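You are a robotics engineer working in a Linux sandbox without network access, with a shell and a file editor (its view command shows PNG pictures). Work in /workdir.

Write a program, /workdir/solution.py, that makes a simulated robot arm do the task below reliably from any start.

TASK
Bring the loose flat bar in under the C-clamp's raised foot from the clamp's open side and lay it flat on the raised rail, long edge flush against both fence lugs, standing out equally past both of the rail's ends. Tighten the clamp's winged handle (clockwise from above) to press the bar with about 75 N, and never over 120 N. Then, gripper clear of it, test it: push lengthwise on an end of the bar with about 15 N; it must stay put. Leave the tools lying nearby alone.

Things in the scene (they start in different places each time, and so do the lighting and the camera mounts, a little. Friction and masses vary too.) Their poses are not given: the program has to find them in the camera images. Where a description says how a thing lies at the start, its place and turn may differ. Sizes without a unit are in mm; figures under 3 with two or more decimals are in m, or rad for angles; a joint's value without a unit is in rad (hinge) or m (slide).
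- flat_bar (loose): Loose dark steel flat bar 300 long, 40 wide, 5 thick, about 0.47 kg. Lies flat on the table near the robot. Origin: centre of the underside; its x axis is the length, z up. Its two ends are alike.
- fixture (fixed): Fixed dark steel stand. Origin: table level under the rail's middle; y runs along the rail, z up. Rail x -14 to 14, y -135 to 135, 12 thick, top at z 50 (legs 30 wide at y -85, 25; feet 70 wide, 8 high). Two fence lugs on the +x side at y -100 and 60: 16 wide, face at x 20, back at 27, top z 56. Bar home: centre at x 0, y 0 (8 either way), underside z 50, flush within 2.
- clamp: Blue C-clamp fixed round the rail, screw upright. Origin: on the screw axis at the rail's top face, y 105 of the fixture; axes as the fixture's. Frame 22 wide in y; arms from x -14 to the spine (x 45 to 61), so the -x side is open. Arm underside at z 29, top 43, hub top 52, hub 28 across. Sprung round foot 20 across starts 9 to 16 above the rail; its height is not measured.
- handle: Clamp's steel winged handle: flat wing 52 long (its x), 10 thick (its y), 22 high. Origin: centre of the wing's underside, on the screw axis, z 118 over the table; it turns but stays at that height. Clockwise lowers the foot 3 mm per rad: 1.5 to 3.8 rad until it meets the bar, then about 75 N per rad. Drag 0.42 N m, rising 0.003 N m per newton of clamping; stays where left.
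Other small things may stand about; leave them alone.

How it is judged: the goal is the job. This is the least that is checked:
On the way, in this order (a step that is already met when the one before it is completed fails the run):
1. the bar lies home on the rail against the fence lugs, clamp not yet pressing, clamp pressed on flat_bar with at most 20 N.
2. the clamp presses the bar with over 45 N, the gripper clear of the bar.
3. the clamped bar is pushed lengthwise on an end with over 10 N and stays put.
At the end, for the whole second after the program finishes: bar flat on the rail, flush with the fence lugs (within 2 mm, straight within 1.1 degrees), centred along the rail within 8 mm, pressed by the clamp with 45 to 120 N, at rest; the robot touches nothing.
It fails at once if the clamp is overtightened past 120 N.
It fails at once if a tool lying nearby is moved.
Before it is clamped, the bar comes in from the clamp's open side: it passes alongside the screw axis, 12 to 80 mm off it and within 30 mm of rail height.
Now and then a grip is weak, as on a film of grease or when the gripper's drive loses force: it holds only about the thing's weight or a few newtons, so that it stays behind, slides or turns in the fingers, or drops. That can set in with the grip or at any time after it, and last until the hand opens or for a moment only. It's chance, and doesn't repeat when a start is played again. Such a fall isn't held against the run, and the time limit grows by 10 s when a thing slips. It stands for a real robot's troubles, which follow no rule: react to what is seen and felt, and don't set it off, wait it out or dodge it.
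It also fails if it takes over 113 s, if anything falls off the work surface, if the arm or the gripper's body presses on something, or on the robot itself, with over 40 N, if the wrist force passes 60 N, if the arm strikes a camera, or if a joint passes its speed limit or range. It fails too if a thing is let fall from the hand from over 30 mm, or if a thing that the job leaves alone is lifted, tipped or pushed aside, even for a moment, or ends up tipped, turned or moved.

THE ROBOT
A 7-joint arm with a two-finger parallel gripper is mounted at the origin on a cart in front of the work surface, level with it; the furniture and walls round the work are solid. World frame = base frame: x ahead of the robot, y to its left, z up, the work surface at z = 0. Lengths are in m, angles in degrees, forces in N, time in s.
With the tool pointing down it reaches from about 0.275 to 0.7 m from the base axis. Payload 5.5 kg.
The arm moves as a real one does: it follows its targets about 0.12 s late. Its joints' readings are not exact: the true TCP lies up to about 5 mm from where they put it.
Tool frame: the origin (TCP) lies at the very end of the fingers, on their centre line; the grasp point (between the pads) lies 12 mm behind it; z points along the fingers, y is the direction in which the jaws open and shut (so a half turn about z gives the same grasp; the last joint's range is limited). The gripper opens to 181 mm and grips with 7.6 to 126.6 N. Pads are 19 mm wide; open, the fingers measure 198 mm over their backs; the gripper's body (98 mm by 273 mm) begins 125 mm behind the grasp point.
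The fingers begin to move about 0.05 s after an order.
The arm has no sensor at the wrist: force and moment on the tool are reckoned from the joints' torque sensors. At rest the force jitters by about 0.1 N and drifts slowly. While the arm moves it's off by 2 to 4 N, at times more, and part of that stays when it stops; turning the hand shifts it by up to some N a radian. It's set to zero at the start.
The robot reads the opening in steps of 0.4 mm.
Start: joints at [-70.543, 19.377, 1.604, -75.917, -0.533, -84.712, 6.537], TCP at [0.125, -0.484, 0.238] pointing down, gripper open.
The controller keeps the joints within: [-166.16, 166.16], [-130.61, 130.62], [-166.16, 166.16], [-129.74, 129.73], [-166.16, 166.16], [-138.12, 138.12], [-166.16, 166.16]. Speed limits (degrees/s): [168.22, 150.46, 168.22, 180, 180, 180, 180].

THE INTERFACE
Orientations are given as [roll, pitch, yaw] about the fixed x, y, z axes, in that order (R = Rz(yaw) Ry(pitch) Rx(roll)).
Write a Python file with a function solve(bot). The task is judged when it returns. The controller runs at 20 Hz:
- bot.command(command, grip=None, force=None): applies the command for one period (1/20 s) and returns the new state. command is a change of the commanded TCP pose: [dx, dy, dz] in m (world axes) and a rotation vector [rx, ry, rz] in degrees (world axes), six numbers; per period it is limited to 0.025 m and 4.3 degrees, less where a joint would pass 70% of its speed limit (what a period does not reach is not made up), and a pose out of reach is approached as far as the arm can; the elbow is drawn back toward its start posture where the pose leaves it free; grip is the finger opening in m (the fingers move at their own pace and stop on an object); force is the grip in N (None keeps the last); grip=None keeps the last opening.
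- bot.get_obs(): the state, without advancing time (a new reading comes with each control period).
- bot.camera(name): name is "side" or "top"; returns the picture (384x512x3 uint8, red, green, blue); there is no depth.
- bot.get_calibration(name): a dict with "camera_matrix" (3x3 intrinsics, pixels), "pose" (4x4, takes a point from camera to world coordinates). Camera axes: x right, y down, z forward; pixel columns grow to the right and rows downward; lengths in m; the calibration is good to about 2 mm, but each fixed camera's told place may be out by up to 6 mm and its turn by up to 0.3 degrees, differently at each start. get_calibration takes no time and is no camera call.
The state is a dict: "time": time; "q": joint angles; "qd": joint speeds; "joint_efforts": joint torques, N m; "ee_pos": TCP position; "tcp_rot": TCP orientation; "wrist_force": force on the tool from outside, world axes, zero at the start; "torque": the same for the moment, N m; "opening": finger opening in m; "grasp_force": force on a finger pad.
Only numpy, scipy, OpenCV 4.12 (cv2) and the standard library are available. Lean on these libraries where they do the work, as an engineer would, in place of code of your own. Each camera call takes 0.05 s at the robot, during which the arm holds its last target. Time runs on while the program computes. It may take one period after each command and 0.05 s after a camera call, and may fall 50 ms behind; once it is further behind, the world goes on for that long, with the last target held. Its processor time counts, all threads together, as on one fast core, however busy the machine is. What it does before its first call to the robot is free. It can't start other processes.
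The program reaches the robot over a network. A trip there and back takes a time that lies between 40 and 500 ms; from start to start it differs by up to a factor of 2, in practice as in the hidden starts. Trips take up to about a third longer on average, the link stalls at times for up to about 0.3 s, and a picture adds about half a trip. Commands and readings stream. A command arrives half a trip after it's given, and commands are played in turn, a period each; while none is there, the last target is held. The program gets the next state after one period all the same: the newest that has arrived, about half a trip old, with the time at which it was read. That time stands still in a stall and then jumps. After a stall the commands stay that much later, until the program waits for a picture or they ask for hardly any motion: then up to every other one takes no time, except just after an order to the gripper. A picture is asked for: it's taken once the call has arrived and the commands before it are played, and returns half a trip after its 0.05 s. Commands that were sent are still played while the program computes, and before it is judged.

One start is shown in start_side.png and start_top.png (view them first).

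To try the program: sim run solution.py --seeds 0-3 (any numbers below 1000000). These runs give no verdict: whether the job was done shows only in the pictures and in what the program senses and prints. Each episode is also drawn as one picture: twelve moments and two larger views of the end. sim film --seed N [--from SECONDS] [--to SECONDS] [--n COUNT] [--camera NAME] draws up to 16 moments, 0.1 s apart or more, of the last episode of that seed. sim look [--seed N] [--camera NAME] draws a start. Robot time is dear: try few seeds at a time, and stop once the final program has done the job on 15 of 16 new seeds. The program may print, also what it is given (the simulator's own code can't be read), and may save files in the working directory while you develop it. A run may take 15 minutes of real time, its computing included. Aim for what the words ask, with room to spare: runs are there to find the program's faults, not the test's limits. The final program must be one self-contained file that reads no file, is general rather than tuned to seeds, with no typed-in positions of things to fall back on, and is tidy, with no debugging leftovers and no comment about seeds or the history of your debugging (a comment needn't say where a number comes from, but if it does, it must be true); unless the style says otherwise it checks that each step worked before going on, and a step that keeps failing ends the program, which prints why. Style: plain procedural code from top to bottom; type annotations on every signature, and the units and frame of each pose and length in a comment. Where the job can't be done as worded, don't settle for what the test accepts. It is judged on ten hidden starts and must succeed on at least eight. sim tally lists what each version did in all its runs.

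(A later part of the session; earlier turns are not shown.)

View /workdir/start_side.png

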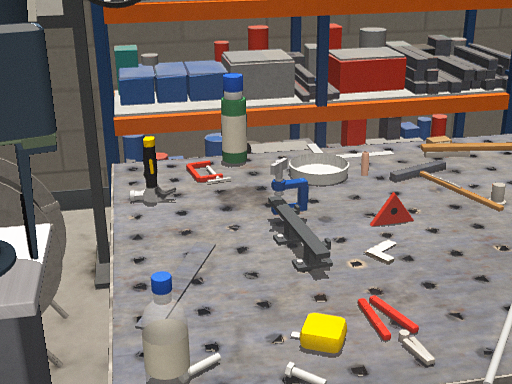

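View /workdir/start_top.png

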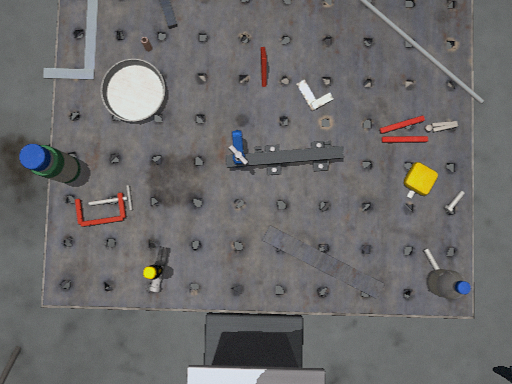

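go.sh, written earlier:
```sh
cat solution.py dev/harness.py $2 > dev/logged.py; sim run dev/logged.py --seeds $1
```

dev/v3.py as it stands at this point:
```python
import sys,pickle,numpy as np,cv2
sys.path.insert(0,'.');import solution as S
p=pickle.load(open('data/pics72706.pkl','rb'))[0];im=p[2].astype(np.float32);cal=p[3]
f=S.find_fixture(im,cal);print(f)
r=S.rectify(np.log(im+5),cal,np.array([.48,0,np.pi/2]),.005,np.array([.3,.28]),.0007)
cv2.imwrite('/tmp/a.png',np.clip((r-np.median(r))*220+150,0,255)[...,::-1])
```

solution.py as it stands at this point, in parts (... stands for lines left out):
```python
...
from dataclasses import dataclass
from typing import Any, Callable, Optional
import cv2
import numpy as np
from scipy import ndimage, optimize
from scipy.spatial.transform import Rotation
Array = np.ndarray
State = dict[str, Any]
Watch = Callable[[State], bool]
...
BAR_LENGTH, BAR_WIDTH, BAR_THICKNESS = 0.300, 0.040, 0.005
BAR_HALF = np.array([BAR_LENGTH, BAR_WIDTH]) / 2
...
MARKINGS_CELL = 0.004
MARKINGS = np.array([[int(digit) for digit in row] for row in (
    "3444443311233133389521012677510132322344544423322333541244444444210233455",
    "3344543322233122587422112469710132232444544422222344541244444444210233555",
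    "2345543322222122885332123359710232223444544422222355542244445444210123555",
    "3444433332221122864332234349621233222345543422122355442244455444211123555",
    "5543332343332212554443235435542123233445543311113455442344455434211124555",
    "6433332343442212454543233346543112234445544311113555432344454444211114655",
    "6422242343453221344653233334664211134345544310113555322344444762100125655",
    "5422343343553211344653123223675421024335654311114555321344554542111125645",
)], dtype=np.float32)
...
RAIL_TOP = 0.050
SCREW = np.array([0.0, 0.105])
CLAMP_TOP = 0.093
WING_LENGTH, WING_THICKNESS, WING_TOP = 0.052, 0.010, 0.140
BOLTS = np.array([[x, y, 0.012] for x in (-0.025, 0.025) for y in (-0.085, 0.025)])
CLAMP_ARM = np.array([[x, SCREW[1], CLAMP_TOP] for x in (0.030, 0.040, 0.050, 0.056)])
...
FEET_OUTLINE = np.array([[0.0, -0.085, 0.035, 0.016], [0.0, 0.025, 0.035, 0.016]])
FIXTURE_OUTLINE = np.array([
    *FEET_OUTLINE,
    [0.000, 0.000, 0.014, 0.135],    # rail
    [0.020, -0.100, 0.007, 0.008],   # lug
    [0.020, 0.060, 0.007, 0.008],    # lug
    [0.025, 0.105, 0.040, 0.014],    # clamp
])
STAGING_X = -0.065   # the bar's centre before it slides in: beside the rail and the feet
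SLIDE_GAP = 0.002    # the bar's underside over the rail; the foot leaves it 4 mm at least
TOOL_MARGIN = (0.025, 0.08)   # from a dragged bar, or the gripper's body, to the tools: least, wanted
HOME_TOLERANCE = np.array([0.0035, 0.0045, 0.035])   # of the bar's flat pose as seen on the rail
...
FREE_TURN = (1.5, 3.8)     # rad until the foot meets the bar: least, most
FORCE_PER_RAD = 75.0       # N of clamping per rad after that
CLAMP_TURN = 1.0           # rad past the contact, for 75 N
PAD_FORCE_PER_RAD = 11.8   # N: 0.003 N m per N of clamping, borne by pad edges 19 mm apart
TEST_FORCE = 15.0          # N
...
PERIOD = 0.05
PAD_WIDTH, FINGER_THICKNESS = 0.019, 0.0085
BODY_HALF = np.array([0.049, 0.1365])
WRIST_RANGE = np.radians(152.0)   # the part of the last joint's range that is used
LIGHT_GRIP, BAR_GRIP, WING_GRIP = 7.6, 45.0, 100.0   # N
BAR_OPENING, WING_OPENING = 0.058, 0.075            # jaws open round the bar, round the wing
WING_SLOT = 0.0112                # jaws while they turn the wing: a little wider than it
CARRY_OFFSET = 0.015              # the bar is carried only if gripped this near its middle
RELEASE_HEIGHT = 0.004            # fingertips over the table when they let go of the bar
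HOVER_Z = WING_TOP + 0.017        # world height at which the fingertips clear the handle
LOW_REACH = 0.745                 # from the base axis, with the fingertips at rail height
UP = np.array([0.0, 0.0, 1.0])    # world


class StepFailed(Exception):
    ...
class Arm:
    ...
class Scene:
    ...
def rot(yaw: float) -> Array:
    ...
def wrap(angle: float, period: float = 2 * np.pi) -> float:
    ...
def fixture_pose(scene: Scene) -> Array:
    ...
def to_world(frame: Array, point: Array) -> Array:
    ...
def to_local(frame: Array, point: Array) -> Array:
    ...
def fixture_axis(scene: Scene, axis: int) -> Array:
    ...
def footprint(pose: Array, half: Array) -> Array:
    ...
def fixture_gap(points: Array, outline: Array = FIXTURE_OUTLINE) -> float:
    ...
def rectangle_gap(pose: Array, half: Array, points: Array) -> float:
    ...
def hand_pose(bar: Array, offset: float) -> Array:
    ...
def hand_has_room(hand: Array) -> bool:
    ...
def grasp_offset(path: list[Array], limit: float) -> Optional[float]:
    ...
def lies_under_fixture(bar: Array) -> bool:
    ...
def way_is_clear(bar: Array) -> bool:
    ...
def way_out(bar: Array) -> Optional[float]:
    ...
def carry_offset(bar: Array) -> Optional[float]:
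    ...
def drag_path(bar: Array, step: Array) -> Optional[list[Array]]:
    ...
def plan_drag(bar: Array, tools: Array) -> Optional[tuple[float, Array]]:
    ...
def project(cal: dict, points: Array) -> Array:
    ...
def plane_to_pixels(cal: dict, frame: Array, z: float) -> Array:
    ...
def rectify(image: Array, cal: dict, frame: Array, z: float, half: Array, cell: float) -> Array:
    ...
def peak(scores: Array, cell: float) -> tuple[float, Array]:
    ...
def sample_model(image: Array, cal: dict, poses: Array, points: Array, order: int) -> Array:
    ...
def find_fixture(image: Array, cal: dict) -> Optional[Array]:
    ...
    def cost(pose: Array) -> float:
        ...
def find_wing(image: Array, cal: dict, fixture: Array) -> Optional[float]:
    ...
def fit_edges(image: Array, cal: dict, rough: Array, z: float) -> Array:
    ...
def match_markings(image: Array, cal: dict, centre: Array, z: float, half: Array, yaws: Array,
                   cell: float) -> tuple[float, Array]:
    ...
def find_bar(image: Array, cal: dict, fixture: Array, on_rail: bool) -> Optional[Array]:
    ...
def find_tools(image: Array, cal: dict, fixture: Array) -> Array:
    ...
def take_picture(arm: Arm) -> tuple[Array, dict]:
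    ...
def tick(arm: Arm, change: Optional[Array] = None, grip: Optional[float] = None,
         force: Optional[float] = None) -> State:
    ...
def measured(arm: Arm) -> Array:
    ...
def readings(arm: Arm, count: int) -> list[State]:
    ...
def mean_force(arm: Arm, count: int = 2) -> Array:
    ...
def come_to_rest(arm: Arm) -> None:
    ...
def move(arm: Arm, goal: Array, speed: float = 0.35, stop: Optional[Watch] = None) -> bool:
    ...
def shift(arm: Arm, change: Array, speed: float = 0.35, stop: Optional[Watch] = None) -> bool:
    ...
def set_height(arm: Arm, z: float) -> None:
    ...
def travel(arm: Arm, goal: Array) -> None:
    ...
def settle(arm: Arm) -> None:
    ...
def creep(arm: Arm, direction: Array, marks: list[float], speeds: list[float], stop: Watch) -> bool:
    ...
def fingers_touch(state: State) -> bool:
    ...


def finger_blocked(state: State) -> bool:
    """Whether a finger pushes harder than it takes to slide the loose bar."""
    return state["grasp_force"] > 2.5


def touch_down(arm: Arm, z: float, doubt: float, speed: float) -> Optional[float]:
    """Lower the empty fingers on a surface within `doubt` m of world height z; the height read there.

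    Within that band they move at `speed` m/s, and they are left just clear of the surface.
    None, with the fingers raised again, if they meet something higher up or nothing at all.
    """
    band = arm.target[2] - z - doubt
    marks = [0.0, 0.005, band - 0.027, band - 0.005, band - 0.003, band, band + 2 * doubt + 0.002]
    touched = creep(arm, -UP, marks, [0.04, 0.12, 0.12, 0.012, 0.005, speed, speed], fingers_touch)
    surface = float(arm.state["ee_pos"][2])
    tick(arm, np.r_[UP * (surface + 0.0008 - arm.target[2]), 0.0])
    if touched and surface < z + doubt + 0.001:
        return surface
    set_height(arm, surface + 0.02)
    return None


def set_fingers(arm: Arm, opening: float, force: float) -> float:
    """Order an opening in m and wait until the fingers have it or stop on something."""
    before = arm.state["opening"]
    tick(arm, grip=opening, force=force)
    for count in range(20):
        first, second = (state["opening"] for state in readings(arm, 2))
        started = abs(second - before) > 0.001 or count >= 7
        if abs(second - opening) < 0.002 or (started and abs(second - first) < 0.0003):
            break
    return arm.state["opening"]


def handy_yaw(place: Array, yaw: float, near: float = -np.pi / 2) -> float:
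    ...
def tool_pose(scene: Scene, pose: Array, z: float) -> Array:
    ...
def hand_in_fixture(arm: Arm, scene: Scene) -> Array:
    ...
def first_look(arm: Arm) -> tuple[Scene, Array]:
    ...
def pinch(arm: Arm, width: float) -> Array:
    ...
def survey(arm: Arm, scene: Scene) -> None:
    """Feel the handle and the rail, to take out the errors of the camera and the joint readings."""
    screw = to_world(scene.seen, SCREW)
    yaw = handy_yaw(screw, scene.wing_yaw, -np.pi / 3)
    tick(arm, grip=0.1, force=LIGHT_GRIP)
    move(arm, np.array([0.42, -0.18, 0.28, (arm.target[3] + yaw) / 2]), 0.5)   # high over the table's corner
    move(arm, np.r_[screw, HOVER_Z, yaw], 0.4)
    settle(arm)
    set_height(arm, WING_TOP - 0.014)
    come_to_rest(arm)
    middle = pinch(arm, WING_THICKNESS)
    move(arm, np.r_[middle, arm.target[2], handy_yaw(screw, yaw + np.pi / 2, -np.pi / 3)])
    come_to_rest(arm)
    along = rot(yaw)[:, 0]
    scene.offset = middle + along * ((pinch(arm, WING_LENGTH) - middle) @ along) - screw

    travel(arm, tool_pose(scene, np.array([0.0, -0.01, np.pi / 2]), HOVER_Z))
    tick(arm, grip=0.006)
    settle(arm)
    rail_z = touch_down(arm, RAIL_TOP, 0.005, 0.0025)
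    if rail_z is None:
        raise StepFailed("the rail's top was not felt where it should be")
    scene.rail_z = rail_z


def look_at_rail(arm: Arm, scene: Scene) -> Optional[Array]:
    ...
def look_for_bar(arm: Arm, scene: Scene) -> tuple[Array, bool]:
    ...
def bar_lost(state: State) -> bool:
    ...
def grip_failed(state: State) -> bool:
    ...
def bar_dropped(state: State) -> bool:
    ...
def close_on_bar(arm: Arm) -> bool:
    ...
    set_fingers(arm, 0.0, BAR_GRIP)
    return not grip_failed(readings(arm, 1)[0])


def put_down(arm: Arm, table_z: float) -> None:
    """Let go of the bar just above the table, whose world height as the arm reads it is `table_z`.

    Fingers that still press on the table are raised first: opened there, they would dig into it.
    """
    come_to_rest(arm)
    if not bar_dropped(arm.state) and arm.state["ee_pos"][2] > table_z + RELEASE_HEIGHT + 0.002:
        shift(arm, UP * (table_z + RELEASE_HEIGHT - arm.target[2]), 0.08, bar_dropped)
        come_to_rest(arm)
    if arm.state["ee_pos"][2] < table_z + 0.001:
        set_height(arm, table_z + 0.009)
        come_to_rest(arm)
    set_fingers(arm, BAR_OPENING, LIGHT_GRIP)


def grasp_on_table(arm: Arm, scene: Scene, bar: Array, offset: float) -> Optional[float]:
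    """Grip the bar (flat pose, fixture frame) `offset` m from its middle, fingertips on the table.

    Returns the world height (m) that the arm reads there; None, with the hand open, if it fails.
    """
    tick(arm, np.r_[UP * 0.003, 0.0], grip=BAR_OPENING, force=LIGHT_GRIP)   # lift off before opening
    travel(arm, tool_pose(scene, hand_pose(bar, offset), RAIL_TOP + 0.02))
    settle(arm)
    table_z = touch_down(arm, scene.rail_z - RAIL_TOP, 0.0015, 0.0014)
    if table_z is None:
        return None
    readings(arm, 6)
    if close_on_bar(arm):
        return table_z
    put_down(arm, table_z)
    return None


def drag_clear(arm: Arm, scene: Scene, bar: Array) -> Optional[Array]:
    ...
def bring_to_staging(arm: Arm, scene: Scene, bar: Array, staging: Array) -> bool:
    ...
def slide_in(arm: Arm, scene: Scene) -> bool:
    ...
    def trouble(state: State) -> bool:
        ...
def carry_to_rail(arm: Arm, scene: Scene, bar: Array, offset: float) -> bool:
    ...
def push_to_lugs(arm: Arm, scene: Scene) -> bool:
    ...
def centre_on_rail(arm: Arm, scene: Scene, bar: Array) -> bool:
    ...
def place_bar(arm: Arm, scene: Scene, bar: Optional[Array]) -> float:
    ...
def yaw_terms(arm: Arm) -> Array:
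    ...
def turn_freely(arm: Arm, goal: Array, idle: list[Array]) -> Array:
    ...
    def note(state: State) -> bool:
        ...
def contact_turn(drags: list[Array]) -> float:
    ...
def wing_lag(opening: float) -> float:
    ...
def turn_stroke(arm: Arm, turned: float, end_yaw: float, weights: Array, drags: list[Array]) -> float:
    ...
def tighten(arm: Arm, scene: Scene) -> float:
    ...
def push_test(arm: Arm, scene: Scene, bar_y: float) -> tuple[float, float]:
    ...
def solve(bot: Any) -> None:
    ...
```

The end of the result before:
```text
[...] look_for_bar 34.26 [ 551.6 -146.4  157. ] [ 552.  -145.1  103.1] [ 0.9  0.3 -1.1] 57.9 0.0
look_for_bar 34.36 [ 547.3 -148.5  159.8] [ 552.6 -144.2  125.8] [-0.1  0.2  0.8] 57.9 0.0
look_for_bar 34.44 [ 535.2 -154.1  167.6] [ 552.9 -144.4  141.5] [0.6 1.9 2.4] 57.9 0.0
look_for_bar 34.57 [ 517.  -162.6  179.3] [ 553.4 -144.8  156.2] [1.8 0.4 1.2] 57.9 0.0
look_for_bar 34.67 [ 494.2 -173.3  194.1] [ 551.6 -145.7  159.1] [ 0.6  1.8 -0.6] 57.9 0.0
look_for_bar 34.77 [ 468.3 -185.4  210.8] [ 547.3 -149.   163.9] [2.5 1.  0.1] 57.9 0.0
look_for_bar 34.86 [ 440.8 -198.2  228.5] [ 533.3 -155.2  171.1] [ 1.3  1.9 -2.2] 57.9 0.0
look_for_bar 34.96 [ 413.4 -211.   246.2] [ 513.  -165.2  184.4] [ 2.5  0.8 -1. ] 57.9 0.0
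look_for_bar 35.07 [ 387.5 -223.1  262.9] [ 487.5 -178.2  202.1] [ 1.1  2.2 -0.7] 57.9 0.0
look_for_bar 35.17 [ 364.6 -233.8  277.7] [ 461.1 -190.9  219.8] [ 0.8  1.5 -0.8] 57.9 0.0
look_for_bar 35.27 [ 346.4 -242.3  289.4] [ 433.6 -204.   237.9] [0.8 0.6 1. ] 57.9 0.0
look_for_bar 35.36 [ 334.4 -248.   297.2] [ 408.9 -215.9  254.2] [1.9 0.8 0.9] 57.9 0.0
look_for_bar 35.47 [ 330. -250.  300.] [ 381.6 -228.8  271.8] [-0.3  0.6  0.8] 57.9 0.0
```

```bash
cd /workdir && python3 - <<'E'
import pickle,numpy as np,glob
np.set_printoptions(precision=2,suppress=True,linewidth=190)
L=pickle.load(open('/workdir/data/log47178.pkl','rb'))
q0=None
for n,t,o in L:
    if 27.4<o['time']<29.0:
        q0=np.array(o['q']) if q0 is None else q0
        print(round(o['time'],2),round(t[2]*1e3,2),np.array(o['ee_pos'])*1e3,np.array(o['wrist_force']),round(o['grasp_force'],1),(np.array(o['q'])-q0)[[0,1,3,5]])
for f in sorted(glob.glob('/workdir/data/log[0-9]*.pkl')):
    L=pickle.load(open(f,'rb'))
    c=[l for l in L if l[0] in('carry_to_rail','drag_clear')]
    i=next((k for k,l in enumerate(c) if l[2]['ee_pos'][2]<.008 and l[2]['grasp_force']>.7),None)
    if i is None: continue
    print(f[-10:],np.array(c[i][2]['ee_pos'][:2]),np.round([l[2]['wrist_force'][2] for l in c[i:i+32:2]]).astype(int))
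E
```

```text
27.43 -0.62 [558.97 -56.23   0.36] [ 0.02  1.33 -0.59] 0.0 [0. 0. 0. 0.]
27.47 -0.69 [558.99 -56.23   0.3 ] [-0.03  1.4  -0.66] 0.0 [-0.01 -0.   -0.01  0.01]
27.51 -0.76 [558.97 -56.24   0.25] [-0.05  1.3  -0.67] 0.0 [-0.02 -0.   -0.02  0.02]
27.57 -0.83 [558.98 -56.24   0.15] [-0.14  1.41 -0.61] 0.0 [-0.04 -0.   -0.03  0.03]
27.62 -0.9 [558.98 -56.22   0.09] [-0.09  1.32 -0.82] 0.0 [-0.05 -0.   -0.04  0.04]
27.67 -0.97 [558.99 -56.24   0.03] [ 0.05  1.35 -0.94] 0.0 [-0.06 -0.   -0.05  0.05]
27.73 -1.04 [559.   -56.22  -0.06] [-0.01  1.48 -0.92] 0.0 [-0.07  0.   -0.06  0.06]
27.77 -1.11 [558.98 -56.23  -0.12] [-0.07  1.53 -0.93] 0.0 [-0.08 -0.   -0.07  0.07]
27.82 -1.18 [558.98 -56.25  -0.22] [ 0.1   1.68 -0.89] 0.0 [-0.1  -0.   -0.09  0.09]
27.87 -1.25 [559.   -56.27  -0.34] [ 0.16  1.49 -0.98] 0.0 [-0.12  0.   -0.1   0.11]
27.92 -1.32 [558.97 -56.22  -0.48] [ 0.34  1.51 -1.14] 0.0 [-0.14 -0.   -0.12  0.12]
27.98 -1.39 [558.97 -56.2   -0.57] [ 0.38  1.7  -0.97] 0.0 [-0.15 -0.   -0.14  0.14]
28.02 -1.46 [558.98 -56.2   -0.63] [ 0.37  1.73 -1.  ] 0.0 [-0.16 -0.   -0.15  0.15]
28.07 -1.53 [559.01 -56.21  -0.7 ] [ 0.32  1.73 -0.94] 0.0 [-0.17  0.   -0.15  0.16]
28.12 -1.6 [559.01 -56.22  -0.73] [ 0.37  1.68 -0.85] 0.0 [-0.18  0.   -0.16  0.17]
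28.17 -1.67 [559.04 -56.23  -0.77] [ 0.3   1.6  -1.02] 0.0 [-0.19 -0.   -0.17  0.18]
28.21 -1.74 [559.02 -56.25  -0.83] [-0.27  1.85  1.33] 1.2 [-0.19 -0.   -0.18  0.18]
28.27 -0.03 [559.05 -56.27  -0.83] [-1.3   2.29  5.08] 3.1 [-0.2  -0.   -0.18  0.18]
28.31 -0.03 [559.03 -56.27  -0.85] [-1.83  2.62  6.98] 4.0 [-0.21 -0.   -0.18  0.18]
28.36 -0.03 [559.03 -56.27  -0.86] [-2.52  2.91 10.  ] 5.6 [-0.21 -0.   -0.18  0.18]
28.43 -0.03 [559.06 -56.25  -0.87] [-3.25  3.46 13.78] 7.4 [-0.22 -0.   -0.19  0.18]
28.47 -0.03 [559.02 -56.27  -0.88] [-3.71  3.77 16.2 ] 8.6 [-0.23 -0.01 -0.19  0.18]
28.52 -0.03 [559.02 -56.28  -0.9 ] [-4.54  4.13 19.32] 10.2 [-0.23 -0.01 -0.19  0.18]
28.57 -0.03 [559.04 -56.26  -0.92] [-5.58  4.3  21.15] 11.2 [-0.24 -0.01 -0.19  0.18]
28.63 -0.03 [559.04 -56.26  -0.91] [-7.41  4.66 24.33] 12.8 [-0.25 -0.01 -0.19  0.18]
28.68 -0.03 [559.03 -56.24  -0.93] [-8.74  5.01 26.72] 14.0 [-0.25 -0.01 -0.19  0.17]
28.73 -0.03 [559.05 -56.27  -0.93] [-9.69  5.22 28.42] 14.8 [-0.26 -0.01 -0.19  0.17]
28.77 -0.03 [559.05 -56.27  -0.93] [-10.87   5.57  30.51] 15.8 [-0.27 -0.01 -0.19  0.17]
28.82 -0.03 [559.08 -56.27  -0.92] [-11.91   5.89  32.56] 16.8 [-0.27 -0.01 -0.19  0.17]
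28.88 -0.03 [559.07 -56.25  -0.93] [-13.11   6.14  34.55] 17.8 [-0.28 -0.01 -0.19  0.17]
28.93 -0.03 [559.42 -56.6   -0.89] [ 4.03  1.56 16.86] 8.9 [-0.29 -0.01 -0.18  0.2 ]
28.98 -0.03 [559.36 -56.83  -0.89] [ 1.44  0.54 17.16] 9.3 [-0.3  -0.01 -0.19  0.19]
g11239.pkl [0.54 0.11] [ 6  8 14 16 13 11  9  5  1  1  2  3  3  4  5 -4]
g18760.pkl [ 0.53 -0.1 ] [ 5 16 19 15 12  9  6  6  0 -1 -3 -6 -6 -6 -6 -6]
g19550.pkl [ 0.52 -0.08] [ 1  7 14 17 22 26 13 17 20 25 30 34 -5 -6 -7 -4]
g20760.pkl [ 0.46 -0.02] [ 2  8 12  9  7  6  2 -1 -4 -6 -6 -6 -7 -7 -6 -6]
g22782.pkl [ 0.45 -0.02] [ 1 10 15 19 14  9  6  2  0 -2  0  0  0  0 -5 -1]
g29461.pkl [0.44 0.06] [ 6 14 21 27 35 25 13  7  3 -3 -4 -4 -4 -4 -4 -4]
g47178.pkl [ 0.56 -0.06] [ 1  7 14 19 24 28 33 17 29 24 29 33 37 40 -3 -8]
g48197.pkl [ 0.43 -0.19] [ 9 13 18 24 19 15 11  6  9  0 -2 -2 -3 -3 -5 -4]
g49666.pkl [ 0.55 -0.01] [ 3  6 11 13 12 11 11  5  4  4  4  4  4  4  3 -8]
g51453.pkl [ 0.47 -0.06] [10 12 10  9  4  2  1  3 -1  1 -3 -3 -4 -5 -4 -4]
g53256.pkl [ 0.55 -0.15] [ 5  7 10 12 12 12 12  6  5  3 10  8  8  7  6  6]
g62369.pkl [ 0.41 -0.14] [ 4 10 14 17 17 18 19  5  5 11 14 17 21 23 -6 -6]
g70279.pkl [0.54 0.12] [ 7  8 14 16 13 11  8  6  6  4  3  2  2  3 -5 -6]
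g71111.pkl [ 0.46 -0.01] [ 7 14 18 10  5  2  0 -5 -5 -5 -5 -5 -6 -7 -7 -7]
g73652.pkl [ 0.51 -0.13] [ 1  7 11 14 14 14 14  6  5  4  4  4  4  4 -5 -6]
g74035.pkl [ 0.44 -0.17] [ 7 10 13 14 15 17  9  4  8 12 15 18 10 -3 -3 -2]
og7560.pkl [0.43 0.1 ] [ 7  7 17  1  1  0  0  2 -1 -3 -4 -5 -4 -5 -4 -4]
g80332.pkl [ 0.44 -0.03] [15 19 24 32 37 24 11  2  2 -3  2 -1 -2 -4 -4 -4]
g82832.pkl [0.42 0.06] [10 23 29 33 22 16 12  5  5  2  2 -3 -4 -5 -6 -5]
g83416.pkl [0.5  0.05] [ 9 12 19 20 14  9  5  0  1 -3 -4 -4 -4 -4 -3 -3]
og8737.pkl [0.44 0.04] [ 4 16 17 25 30 13  0  0  1  7  0 -2 -2 -3 -4 -4]
og9798.pkl [0.5  0.13] [10 10 13 18 22 22  5 -1  0  0 -1 -4 -5 -5 -5 -5]
g99770.pkl [ 0.4  -0.13] [ 4 15 22 30 34 25 17 11  8  7 -5 -6 -6 -6 -6 -6]
```

```bash
cd /workdir && python3 - <<'E'
import pickle,numpy as np,glob
np.set_printoptions(precision=2,suppress=True,linewidth=190)
D=[]
for f in sorted(glob.glob('/workdir/data/log[0-9]*.pkl')):
    L=pickle.load(open(f,'rb'))
    r=next((l for l in L if l[0]=='survey' and l[2]['ee_pos'][2]<.06 and l[2]['grasp_force']>.7),None)
    c=[l for l in L if l[0] in('carry_to_rail','drag_clear')]
    i=next((k for k,l in enumerate(c) if l[2]['ee_pos'][2]<.008 and l[2]['grasp_force']>.7),None)
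    if i is None or r is None: continue
    t=c[i];d=(t[2]['ee_pos'][2]-r[2]['ee_pos'][2]+.05)*1e3;D.append(d)
    lag=(c[i-1][2]['ee_pos'][2]-c[i-1][1][2])*1e3
    print(f[-10:],np.array(r[2]['ee_pos'])*1e3,np.array(t[2]['ee_pos'])*1e3,round(d,2),'lag',round(lag,2))
print(np.mean(D),np.std(D))
E
```

```text
g11239.pkl [662.87 104.57  49.2 ] [538.2  110.98  -0.81] -0.01 lag 1.15
g18760.pkl [648.62  41.32  49.13] [ 532.71 -100.7    -0.71] 0.16 lag 1.1
g19550.pkl [497.87 172.8   49.24] [523.25 -76.94  -0.79] -0.03 lag 0.95
g20760.pkl [641.13  49.73  49.17] [461.88 -23.84  -0.69] 0.14 lag 0.81
g22782.pkl [536.56 -17.29  49.26] [445.96 -18.48  -0.64] 0.1 lag 1.14
g29461.pkl [588.23   1.48  49.16] [444.15  58.42  -0.6 ] 0.23 lag 0.9
g47178.pkl [505.1   85.11  49.25] [559.02 -56.25  -0.83] -0.08 lag 0.9
g48197.pkl [699.24 -37.75  49.18] [ 425.88 -187.8    -0.67] 0.15 lag 1.06
g49666.pkl [680.38 -45.19  49.16] [554.98  -6.89  -0.75] 0.09 lag 1.1
g51453.pkl [589.73 -51.03  49.21] [474.93 -62.45  -0.7 ] 0.09 lag 0.86
g53256.pkl [676.99   4.53  49.13] [ 551.66 -146.56   -0.75] 0.12 lag 0.91
g62369.pkl [596.11  46.44  49.16] [ 406.1  -136.36   -0.65] 0.19 lag 1.11
g70279.pkl [ 521.56 -133.63   49.24] [543.4  120.06  -0.81] -0.05 lag 1.15
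g71111.pkl [712.93  87.02  49.14] [459.09  -6.65  -0.59] 0.26 lag 0.51
g73652.pkl [649.59 -19.59  49.15] [ 513.45 -125.82   -0.74] 0.11 lag 1.07
g74035.pkl [669.22 -35.65  49.18] [ 444.7  -172.75   -0.73] 0.09 lag 1.01
og7560.pkl [687.4   76.64  49.12] [428.1  101.92  -0.5 ] 0.38 lag 0.09
g80332.pkl [616.45  26.93  49.19] [444.17 -32.62  -0.58] 0.23 lag 0.68
g82832.pkl [542.54  66.69  49.18] [423.11  62.4   -0.66] 0.17 lag 1.15
g83416.pkl [ 636.1  -171.05   49.17] [501.85  50.31  -0.72] 0.1 lag 0.74
og8737.pkl [579.88 116.87  49.18] [435.76  37.02  -0.49] 0.33 lag 0.6
og9798.pkl [681.09  -6.14  49.12] [495.71 129.62  -0.62] 0.26 lag 1.0
g99770.pkl [616.84  -9.63  49.15] [ 400.32 -129.15   -0.53] 0.32 lag 0.96
0.146788450552884 0.11817982769969772
```

```bash
cd /workdir && python3 - <<'E'
s=open('solution.py').read()
def rep(a,b):
    global s
    assert s.count(a)==1,a
    s=s.replace(a,b)
a=s.index('def touch_down(');b=s.index('def set_fingers(')
s=s[:a]+'''def lower(arm: Arm, z: float, slow: float, speed: float) -> Optional[float]:
    """Lower the empty fingers to world height z, the last `slow` m at `speed` m/s.

    If they meet something they ease off it, and the height read there is returned; else None.
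    """
    quick = arm.target[2] - z - slow
    marks = [0.0, 0.005, quick - 0.027, quick - 0.005, quick - 0.003, quick, quick + slow]
    if not creep(arm, -UP, marks, [0.04, 0.12, 0.12, 0.012, 0.005, speed, speed], fingers_touch):
        return None
    surface = float(arm.state["ee_pos"][2])
    tick(arm, np.r_[UP * (surface + 0.0008 - arm.target[2]), 0.0])
    return surface


'''+s[b:]
rep('''    rail_z = touch_down(arm, RAIL_TOP, 0.005, 0.0025)
    if rail_z is None:
        raise''','''    rail_z = lower(arm, RAIL_TOP - 0.007, 0.012, 0.0025)
    if rail_z is None or rail_z > RAIL_TOP + 0.006:
        set_height(arm, HOVER_Z)
        raise''')
rep('''    table_z = touch_down(arm, scene.rail_z - RAIL_TOP, 0.0015, 0.0014)
    if table_z is None:
        return None
''','''    table_z = scene.rail_z - RAIL_TOP
    surface = lower(arm, table_z + GRIP_HEIGHT, 0.001, 0.0016)
    if surface is not None:
        if surface > table_z + 0.0025:   # on the bar or on something else
            set_height(arm, surface + 0.02)
            return None
        table_z = surface
''')
rep('''`offset` m from its middle, fingertips on the table.

    Returns the world height (m) that the arm reads there; None, with the hand open, if it fails.''','''`offset` m from its middle, where it lies on the table.

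    Returns the table's world height (m) as the arm reads it; None, with the hand open, if it fails.''')
rep("RELEASE_HEIGHT = 0.004            # fingertips over the table when they let go of the bar","GRIP_HEIGHT = 0.0007              # fingertips over the table when they take the bar\nRELEASE_HEIGHT = 0.004            # and when they let go of it")
rep("Fingers that still press on the table are raised first: opened there, they would dig into it.","Fingers that may press on the table are raised first: opened there, they would dig into it.")
rep('''    if arm.state["ee_pos"][2] < table_z + 0.001:''','''    if arm.state["ee_pos"][2] < table_z + 0.0005:''')
open('solution.py','w').write(s)
E
python3 -m pyflakes solution.py; awk 'length>115' solution.py; sh dev/go.sh 506,274,410 | grep -v drawn; sim tally | tail -2 ; python3 - <<'E'
import pickle,numpy as np,glob,os
np.set_printoptions(precision=1,suppress=True,linewidth=190)
for f in sorted(glob.glob('/workdir/data/log[0-9]*.pkl'),key=os.path.getmtime)[-3:]:
    L=pickle.load(open(f,'rb'))
    r=next((l for l in L if l[0]=='survey' and l[2]['ee_pos'][2]<.06 and l[2]['grasp_force']>.7),None)[2]['ee_pos'][2]-.05
    c=[l for l in L if l[0] in('carry_to_rail','drag_clear')]
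    for i in range(1,len(c)):
      if c[i][2]['ee_pos'][2]<.008 and c[i][2]['grasp_force']>30>c[i-1][2]['grasp_force']:
        print(f[-10:],np.array([(l[2]['ee_pos'][2]-r)*1e3 for l in c[i-16:i+12:2]]),np.round([l[2]['wrist_force'][2] for l in c[i-16:i+12:2]]).astype(int))
    import itertools
    print([(k,round(max(np.linalg.norm(l[2]['wrist_force']) for l in g))) for k,g in itertools.groupby(L,key=lambda l:l[0])])
E
```

```text
seed 506: ran (71.74 s, 1.18 s of it while the program computed)
  peaks (forces smoothed over 0.04 s; joint_speed as a share of its limit): {'wrist_N': 27.79, 'joint_speed': 0.42}
  printed:
    key 47178
    The bar is against the lugs, +1.5 mm from the rail's middle.
    The clamp presses with about 73 N.
    The bar stayed put under 15.0 N (the fingers gave 0.3 mm).
seed 274: ran (66.33 s, 1.18 s of it while the program computed)
  peaks (forces smoothed over 0.04 s; joint_speed as a share of its limit): {'wrist_N': 19.68, 'joint_speed': 0.48}
  printed:
    key 34567
    The bar is against the lugs, -0.6 mm from the rail's middle.
    The clamp presses with about 73 N.
    The bar stayed put under 15.9 N (the fingers gave 0.3 mm).
seed 410: ran (84.35 s, 1.26 s of it while the program computed)
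  peaks (forces smoothed over 0.04 s; joint_speed as a share of its limit): {'wrist_N': 28.54, 'joint_speed': 0.42}
  printed:
    key 6210
    The bar is against the lugs, -0.5 mm from the rail's middle.
    The clamp presses with about 73 N.
    The bar stayed put under 16.8 N (the fingers gave 0.3 mm).
3 run
version 26, dev/logged.py: 3 runs, on seeds 274,410,506; peak wrist force 28 N, highest fall 0 mm, largest shift of a thing to be left alone 0 mm
The program as it stands hasn't run.
g34567.pkl [1.8 1.6 1.4 1.3 1.1 1.1 1.1 1.1 1.1 1.1 1.1 1.1 1.2 1.1] [3 3 3 3 3 3 3 3 3 2 2 1 1 0]
[('survey', 22), ('carry_to_rail', 21), ('push_to_lugs', 11), ('look_at_rail', 7), ('tighten', 21), ('push_test', 20)]
g47178.pkl [1.7 1.5 1.4 1.2 1.1 0.9 0.8 0.7 0.7 0.6 0.6 0.6 0.6 0.6] [ 0 -1 -1 -1 -1 -1 -1 -1  1  6 11 14 17 20]
[('survey', 23), ('carry_to_rail', 25), ('push_to_lugs', 12), ('look_at_rail', 14), ('tighten', 28), ('push_test', 16)]
og6210.pkl [1.5 1.4 1.2 1.  0.8 0.7 0.7 0.6 0.6 0.6 0.6 0.6 0.6 0.9] [ 2  2  3  3  2  2  2  2  3  4  6  0  0 -1]
og6210.pkl [1.7 1.5 1.3 1.1 0.9 0.9 0.8 0.8 0.8 0.8 0.8 0.8 0.7 0.8] [1 1 1 1 1 1 1 1 2 3 5 6 7 6]
[('survey', 19), ('drag_clear', 28), ('carry_to_rail', 8), ('push_to_lugs', 9), ('look_at_rail', 10), ('tighten', 33), ('push_test', 20)]
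```

```bash
cd /workdir && sed -n '/^def bar_lost/,/^def push_to_lugs/p' solution.py; grep -n "TOOL_MARGIN =\|GRIP_HEIGHT =" solution.py; sim run solution.py --seeds 600-607 | grep -v drawn; sim tally | tail -1
```

```text
def bar_lost(state: State) -> bool:
    """Whether the bar has left the fingers or has turned between them."""
    return abs(state["opening"] - BAR_WIDTH) > 0.004


def grip_failed(state: State) -> bool:
    """Whether the bar is lost or only weakly held."""
    return bar_lost(state) or state["grasp_force"] < 0.85 * BAR_GRIP


def bar_dropped(state: State) -> bool:
    """Whether the bar no longer keeps the fingers apart."""
    return state["opening"] < BAR_WIDTH - 0.004


def close_on_bar(arm: Arm) -> bool:
    """Grip the bar; whether it is firmly held."""
    set_fingers(arm, 0.0, BAR_GRIP)
    return not grip_failed(readings(arm, 1)[0])


def put_down(arm: Arm, table_z: float) -> None:
    """Let go of the bar just above the table, whose world height as the arm reads it is `table_z`.

    Fingers that may press on the table are raised first: opened there, they would dig into it.
    """
    come_to_rest(arm)
    if not bar_dropped(arm.state) and arm.state["ee_pos"][2] > table_z + RELEASE_HEIGHT + 0.002:
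        shift(arm, UP * (table_z + RELEASE_HEIGHT - arm.target[2]), 0.08, bar_dropped)
        come_to_rest(arm)
    if arm.state["ee_pos"][2] < table_z + 0.0005:
        set_height(arm, table_z + 0.009)
        come_to_rest(arm)
    set_fingers(arm, BAR_OPENING, LIGHT_GRIP)


def grasp_on_table(arm: Arm, scene: Scene, bar: Array, offset: float) -> Optional[float]:
    """Grip the bar (flat pose, fixture frame) `offset` m from its middle, where it lies on the table.

    Returns the table's world height (m) as the arm reads it; None, with the hand open, if it fails.
    """
    tick(arm, np.r_[UP * 0.003, 0.0], grip=BAR_OPENING, force=LIGHT_GRIP)   # lift off before opening
    travel(arm, tool_pose(scene, hand_pose(bar, offset), RAIL_TOP + 0.02))
    settle(arm)
    table_z = scene.rail_z - RAIL_TOP
    surface = lower(arm, table_z + GRIP_HEIGHT, 0.001, 0.0016)
    if surface is not None:
        if surface > table_z + 0.0025:   # on the bar or on something else
            set_height(arm, surface + 0.02)
            return None
        table_z = surface
    readings(arm, 6)
    if close_on_bar(arm):
        return table_z
    put_down(arm, table_z)
    return None


def drag_clear(arm: Arm, scene: Scene, bar: Array) -> Optional[Array]:
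    """Slide the bar over the table to where it can be gripped in the middle and carried off.

    Takes and returns its flat pose in the fixture frame; None if the grip failed.
    """
    plan = plan_drag(bar, scene.tools)
    if plan is None:
        raise StepFailed("the bar cannot be gripped and moved clear of the fixture and the tools")
    offset, goal = plan
    table_z = grasp_on_table(arm, scene, bar, offset)
    if table_z is None:
        return None
    set_height(arm, table_z + RELEASE_HEIGHT)
    held = shift(arm, np.r_[rot(scene.seen[2]) @ (goal - bar)[:2], 0.0], 0.08, grip_failed)
    put_down(arm, table_z)
    return goal if held else None


def bring_to_staging(arm: Arm, scene: Scene, bar: Array, staging: Array) -> bool:
    """Take the gripped bar from its flat pose (fixture frame) to the staging tool pose (world).

    False if the grip fails; the hand is then not above the fixture.
    """
    pull = way_out(bar)
    if pull is None:   # from the clamp's closed side: over the handle, with no stop on top
        return (shift(arm, UP * (HOVER_Z - arm.target[2]), 0.15, grip_failed)
                and move(arm, np.r_[staging[:2], HOVER_Z, staging[3]], 0.25)
                and move(arm, staging, 0.15, bar_dropped))
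    # Straight up over the things on the table, unless part of the bar lies under the rail.
    lift = 0.012 if lies_under_fixture(bar) else staging[2] - arm.target[2]
    return (shift(arm, UP * lift, 0.1, grip_failed)
            and shift(arm, -pull * fixture_axis(scene, 0), 0.15, grip_failed)
            and move(arm, staging, 0.2, grip_failed))


def slide_in(arm: Arm, scene: Scene) -> bool:
    """From the staging pose, slide the held bar under the foot and down on to the rail.

    It ends just short of the lugs. False if it is blocked or lost before the rail can carry it.
    """
    inward = fixture_axis(scene, 0)
    before = mean_force(arm)

    def trouble(state: State) -> bool:
        return bar_lost(state) or (before - state["wrist_force"]) @ inward > 8.0

    # Marks for the bar's centre in x of the fixture: slow where its edge passes the rail's and the foot's.
    marks = np.array([STAGING_X, -0.055, -0.040, -0.036, -0.027, -0.022]) - STAGING_X
    if creep(arm, inward, list(marks), [0.012, 0.025, 0.020, 0.007, 0.007, 0.02], trouble):
        return False
    sloping = 0.018 * inward - (SLIDE_GAP - 0.0003) * UP
    creep(arm, sloping / 0.018, [0.0, 0.012, 0.018], [0.02, 0.02, 0.008], bar_lost)
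    readings(arm, 6)
    return hand_in_fixture(arm, scene)[0] > -0.011 and not bar_lost(arm.state)


def carry_to_rail(arm: Arm, scene: Scene, bar: Array, offset: float) -> bool:
    """Take the bar from the table (flat pose, fixture frame) and lay it on the rail.

    False if it slipped or was blocked on the way; the hand is then open and the bar not placed.
    """
    table_z = grasp_on_table(arm, scene, bar, offset)
    if table_z is None:
        return False
    grip_height = max(arm.state["ee_pos"][2] - table_z, 0.0)   # m, TCP over the bar's underside
    staging = tool_pose(scene, np.array([STAGING_X, offset, np.pi / 2]), scene.rail_z + grip_height + SLIDE_GAP)
    staging[3] = arm.target[3] + np.pi / 2 - bar[2]
    if bring_to_staging(arm, scene, bar, staging):
        settle(arm)
        if not grip_failed(arm.state):
            if slide_in(arm, scene):
                return True
            if not bar_dropped(arm.state):
                move(arm, staging, 0.1)
    put_down(arm, table_z)
    return False


def push_to_lugs(arm: Arm, scene: Scene) -> bool:
56:TOOL_MARGIN = (0.025, 0.08)   # from a dragged bar, or the gripper's body, to the tools: least, wanted
75:GRIP_HEIGHT = 0.0007              # fingertips over the table when they take the bar
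seed 600: ran (75.67 s, 1.18 s of it while the program computed)
  peaks (forces smoothed over 0.04 s; joint_speed as a share of its limit): {'wrist_N': 25.34, 'joint_speed': 0.53}
  printed:
    The bar is against the lugs, +1.5 mm from the rail's middle.
    The clamp presses with about 73 N.
    The bar stayed put under 15.0 N (the fingers gave 0.3 mm).
seed 601: ran (66.88 s, 1.08 s of it while the program computed)
  peaks (forces smoothed over 0.04 s; joint_speed as a share of its limit): {'wrist_N': 19.01, 'joint_speed': 0.47}
  printed:
    The bar is against the lugs, +0.5 mm from the rail's middle.
    The clamp presses with about 72 N.
    The bar stayed put under 14.7 N (the fingers gave 0.2 mm).
seed 602: ran (69.64 s, 1.07 s of it while the program computed)
  peaks (forces smoothed over 0.04 s; joint_speed as a share of its limit): {'wrist_N': 23.11, 'joint_speed': 0.49}
  printed:
    The bar is against the lugs, -2.6 mm from the rail's middle.
    The clamp presses with about 73 N.
    The bar stayed put under 15.4 N (the fingers gave 0.3 mm).
seed 603: ran (84.37 s, 1.94 s of it while the program computed)
  peaks (forces smoothed over 0.04 s; joint_speed as a share of its limit): {'wrist_N': 44.37, 'joint_speed': 0.42}
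  printed:
    The bar is not where it should be: looking for it.
    The bar is against the lugs, -0.5 mm from the rail's middle.
    The clamp presses with about 73 N.
    The bar stayed put under 17.8 N (the fingers gave 0.3 mm).
seed 604: ran (85.13 s, 1.3 s of it while the program computed)
  peaks (forces smoothed over 0.04 s; joint_speed as a share of its limit): {'wrist_N': 29.67, 'joint_speed': 0.52}
  printed:
    The bar is against the lugs, +0.5 mm from the rail's middle.
    The clamp presses with about 72 N.
    The bar stayed put under 15.3 N (the fingers gave 0.3 mm).
seed 605: ran (65.76 s, 1.18 s of it while the program computed)
  peaks (forces smoothed over 0.04 s; joint_speed as a share of its limit): {'wrist_N': 26.11, 'joint_speed': 0.48}
  printed:
    The bar is against the lugs, -0.5 mm from the rail's middle.
    The clamp presses with about 73 N.
    The bar stayed put under 15.8 N (the fingers gave 0.3 mm).
seed 606: ran (69.23 s, 1.17 s of it while the program computed)
  peaks (forces smoothed over 0.04 s; joint_speed as a share of its limit): {'wrist_N': 20.9, 'joint_speed': 0.42}
  printed:
    The bar is against the lugs, -0.5 mm from the rail's middle.
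    The clamp presses with about 72 N.
    The bar stayed put under 15.7 N (the fingers gave 0.4 mm).
seed 607: ran (71.26 s, 1.23 s of it while the program computed)
  peaks (forces smoothed over 0.04 s; joint_speed as a share of its limit): {'wrist_N': 25.64, 'joint_speed': 0.42}
  printed:
    The bar is against the lugs, +0.4 mm from the rail's middle.
    The clamp presses with about 72 N.
    The bar stayed put under 15.7 N (the fingers gave 0.2 mm).
8 run
version 27, solution.py as it stands: 8 runs, on seeds 600-607; peak wrist force 44 N, highest fall 0 mm, largest shift of a thing to be left alone 0 mm
```

```bash
cd /workdir && sim film --seed 603 --from 24 --to 36 --n 16 --camera side; sim run solution.py --seeds 608-615 | grep -v drawn; sim tally | tail -1
```

```text
picture: /workdir/pics/part_42_603.png
seed 608: ran (71.38 s, 1.22 s of it while the program computed)
  peaks (forces smoothed over 0.04 s; joint_speed as a share of its limit): {'wrist_N': 19.88, 'joint_speed': 0.43}
  printed:
    The bar is against the lugs, -0.6 mm from the rail's middle.
    The clamp presses with about 73 N.
    The bar stayed put under 15.5 N (the fingers gave 0.2 mm).
seed 609: ran (65.36 s, 1.27 s of it while the program computed)
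  peaks (forces smoothed over 0.04 s; joint_speed as a share of its limit): {'wrist_N': 23.04, 'joint_speed': 0.47}
  printed:
    The bar is against the lugs, -1.5 mm from the rail's middle.
    The clamp presses with about 73 N.
    The bar stayed put under 17.3 N (the fingers gave 0.3 mm).
seed 610: ran (69.62 s, 1.21 s of it while the program computed)
  peaks (forces smoothed over 0.04 s; joint_speed as a share of its limit): {'wrist_N': 23.97, 'joint_speed': 0.42}
  printed:
    The bar is against the lugs, -0.6 mm from the rail's middle.
    The clamp presses with about 72 N.
    The bar stayed put under 16.5 N (the fingers gave 0.2 mm).
seed 611: ran (66.88 s, 1.22 s of it while the program computed)
  peaks (forces smoothed over 0.04 s; joint_speed as a share of its limit): {'wrist_N': 31.21, 'joint_speed': 0.48}
  printed:
    The bar is against the lugs, -0.5 mm from the rail's middle.
    The clamp presses with about 73 N.
    The bar stayed put under 16.9 N (the fingers gave 0.3 mm).
seed 612: ran (69.38 s, 1.21 s of it while the program computed)
  peaks (forces smoothed over 0.04 s; joint_speed as a share of its limit): {'wrist_N': 21.54, 'joint_speed': 0.42}
  printed:
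    The bar is against the lugs, -1.6 mm from the rail's middle.
    The clamp presses with about 72 N.
    The bar stayed put under 17.1 N (the fingers gave 0.3 mm).
seed 613: ran (69.58 s, 1.29 s of it while the program computed)
  peaks (forces smoothed over 0.04 s; joint_speed as a share of its limit): {'wrist_N': 25.15, 'joint_speed': 0.42}
  printed:
    The bar is against the lugs, -0.5 mm from the rail's middle.
    The clamp presses with about 72 N.
    The bar stayed put under 17.4 N (the fingers gave 0.3 mm).
seed 614: ran (66.37 s, 1.19 s of it while the program computed)
  peaks (forces smoothed over 0.04 s; joint_speed as a share of its limit): {'wrist_N': 20.28, 'joint_speed': 0.42}
  printed:
    The bar is against the lugs, -1.5 mm from the rail's middle.
    The clamp presses with about 72 N.
    The bar stayed put under 16.9 N (the fingers gave 0.3 mm).
seed 615: ran (81.02 s, 1.21 s of it while the program computed)
  peaks (forces smoothed over 0.04 s; joint_speed as a share of its limit): {'wrist_N': 29.91, 'joint_speed': 0.42}
  printed:
    The bar is against the lugs, +0.4 mm from the rail's middle.
    The clamp presses with about 72 N.
    The bar stayed put under 14.6 N (the fingers gave 0.3 mm).
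8 run
version 27, solution.py as it stands: 16 runs, on seeds 600-615; peak wrist force 44 N, highest fall 1 mm, largest shift of a thing to be left alone 0 mm
```

View /workdir/pics/part_42_603.png

```bash
cd /workdir && python3 - <<'E'
import cv2,glob,numpy as np
T=[]
for s in range(600,616):
    im=cv2.imread(glob.glob(f'pics/film_*_{s}.png')[0])[675+120:675+360,600+180:600+500]
    im=cv2.resize(im,None,fx=1.4,fy=1.4);cv2.putText(im,str(s),(5,25),0,.8,(0,255,255),2);T.append(im)
cv2.imwrite('/tmp/a.png',np.vstack([np.hstack(T[i:i+4]) for i in range(0,16,4)]))
E
python3 -m pyflakes solution.py; grep -n -i "seed\|dbg\|debug\|open(" solution.py; wc -l solution.py
```

View /tmp/a.png

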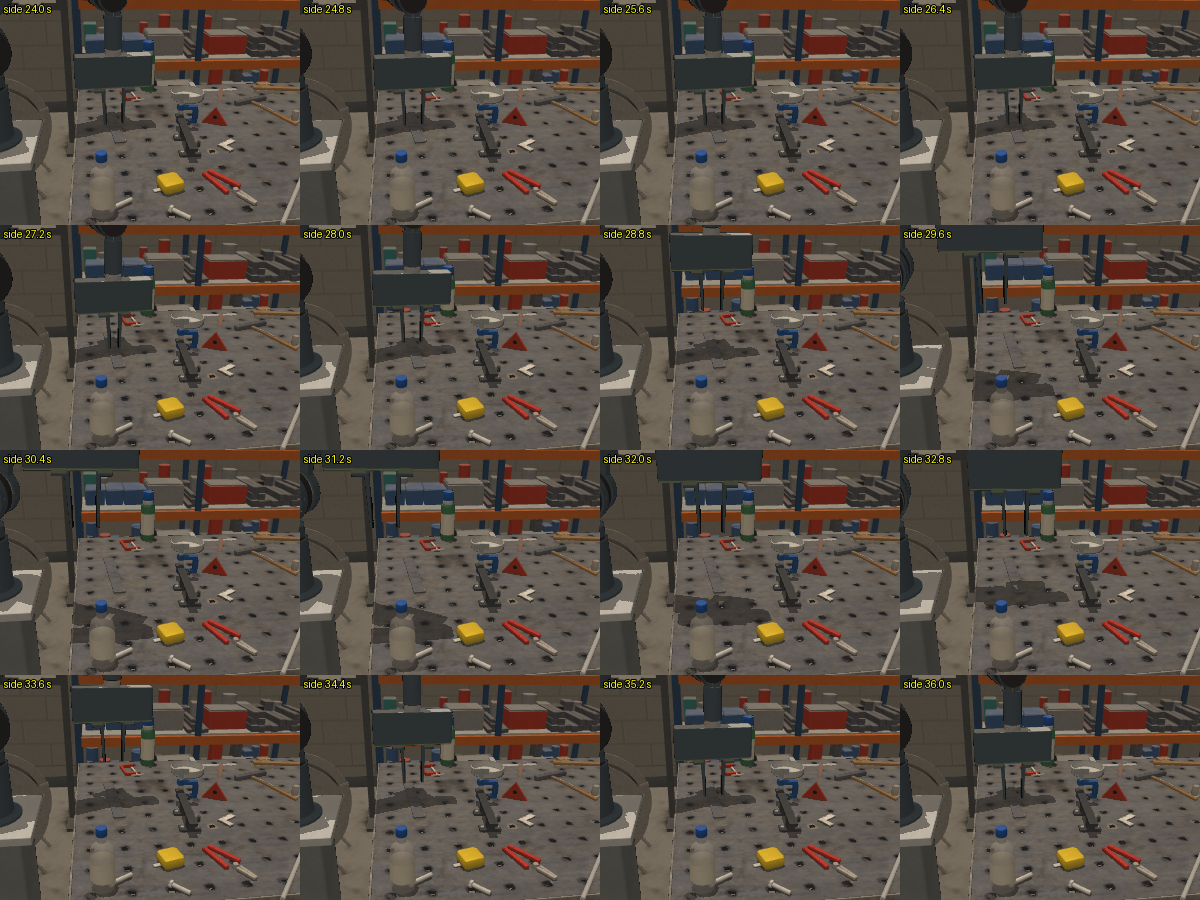

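```text
1032 solution.py
```

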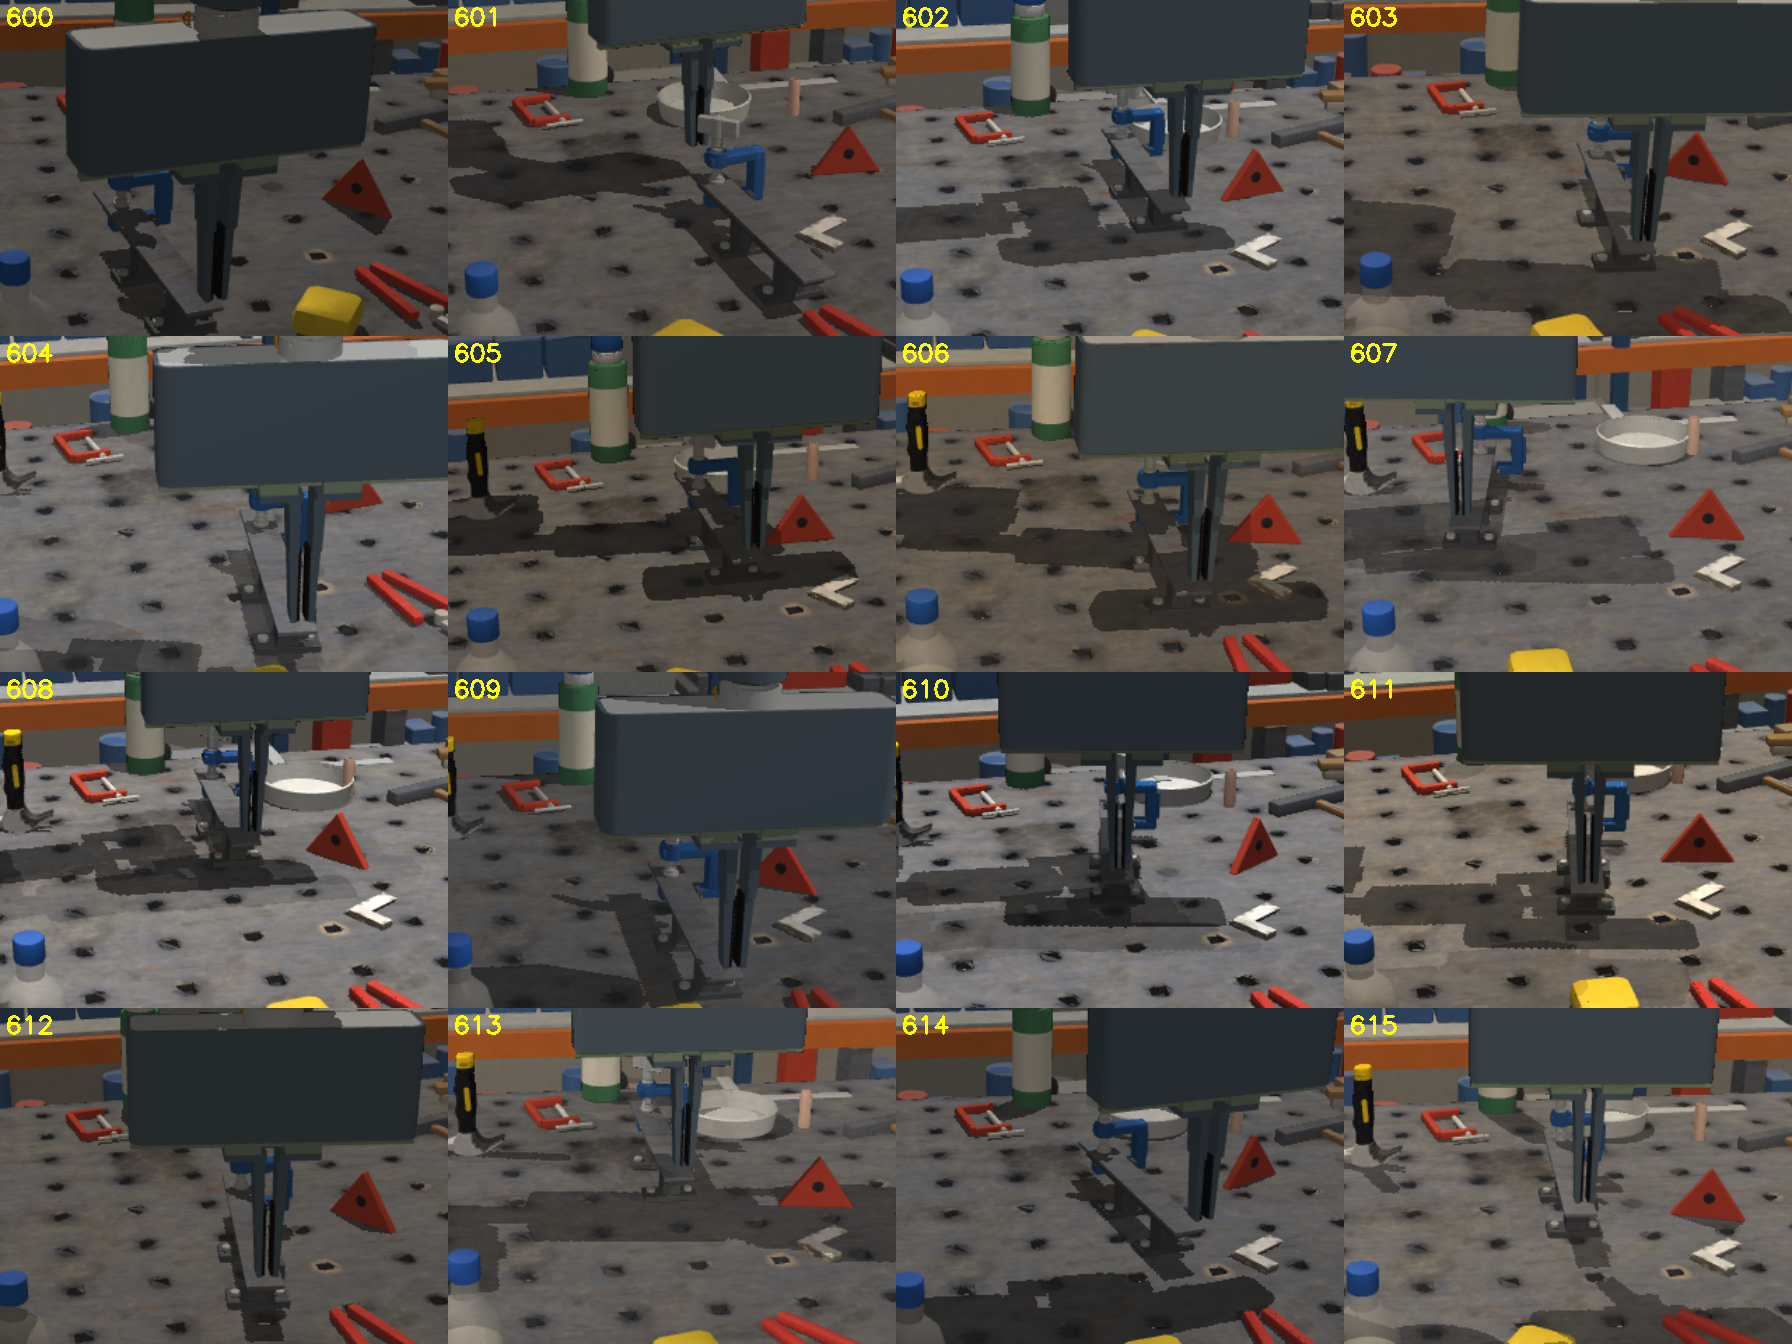

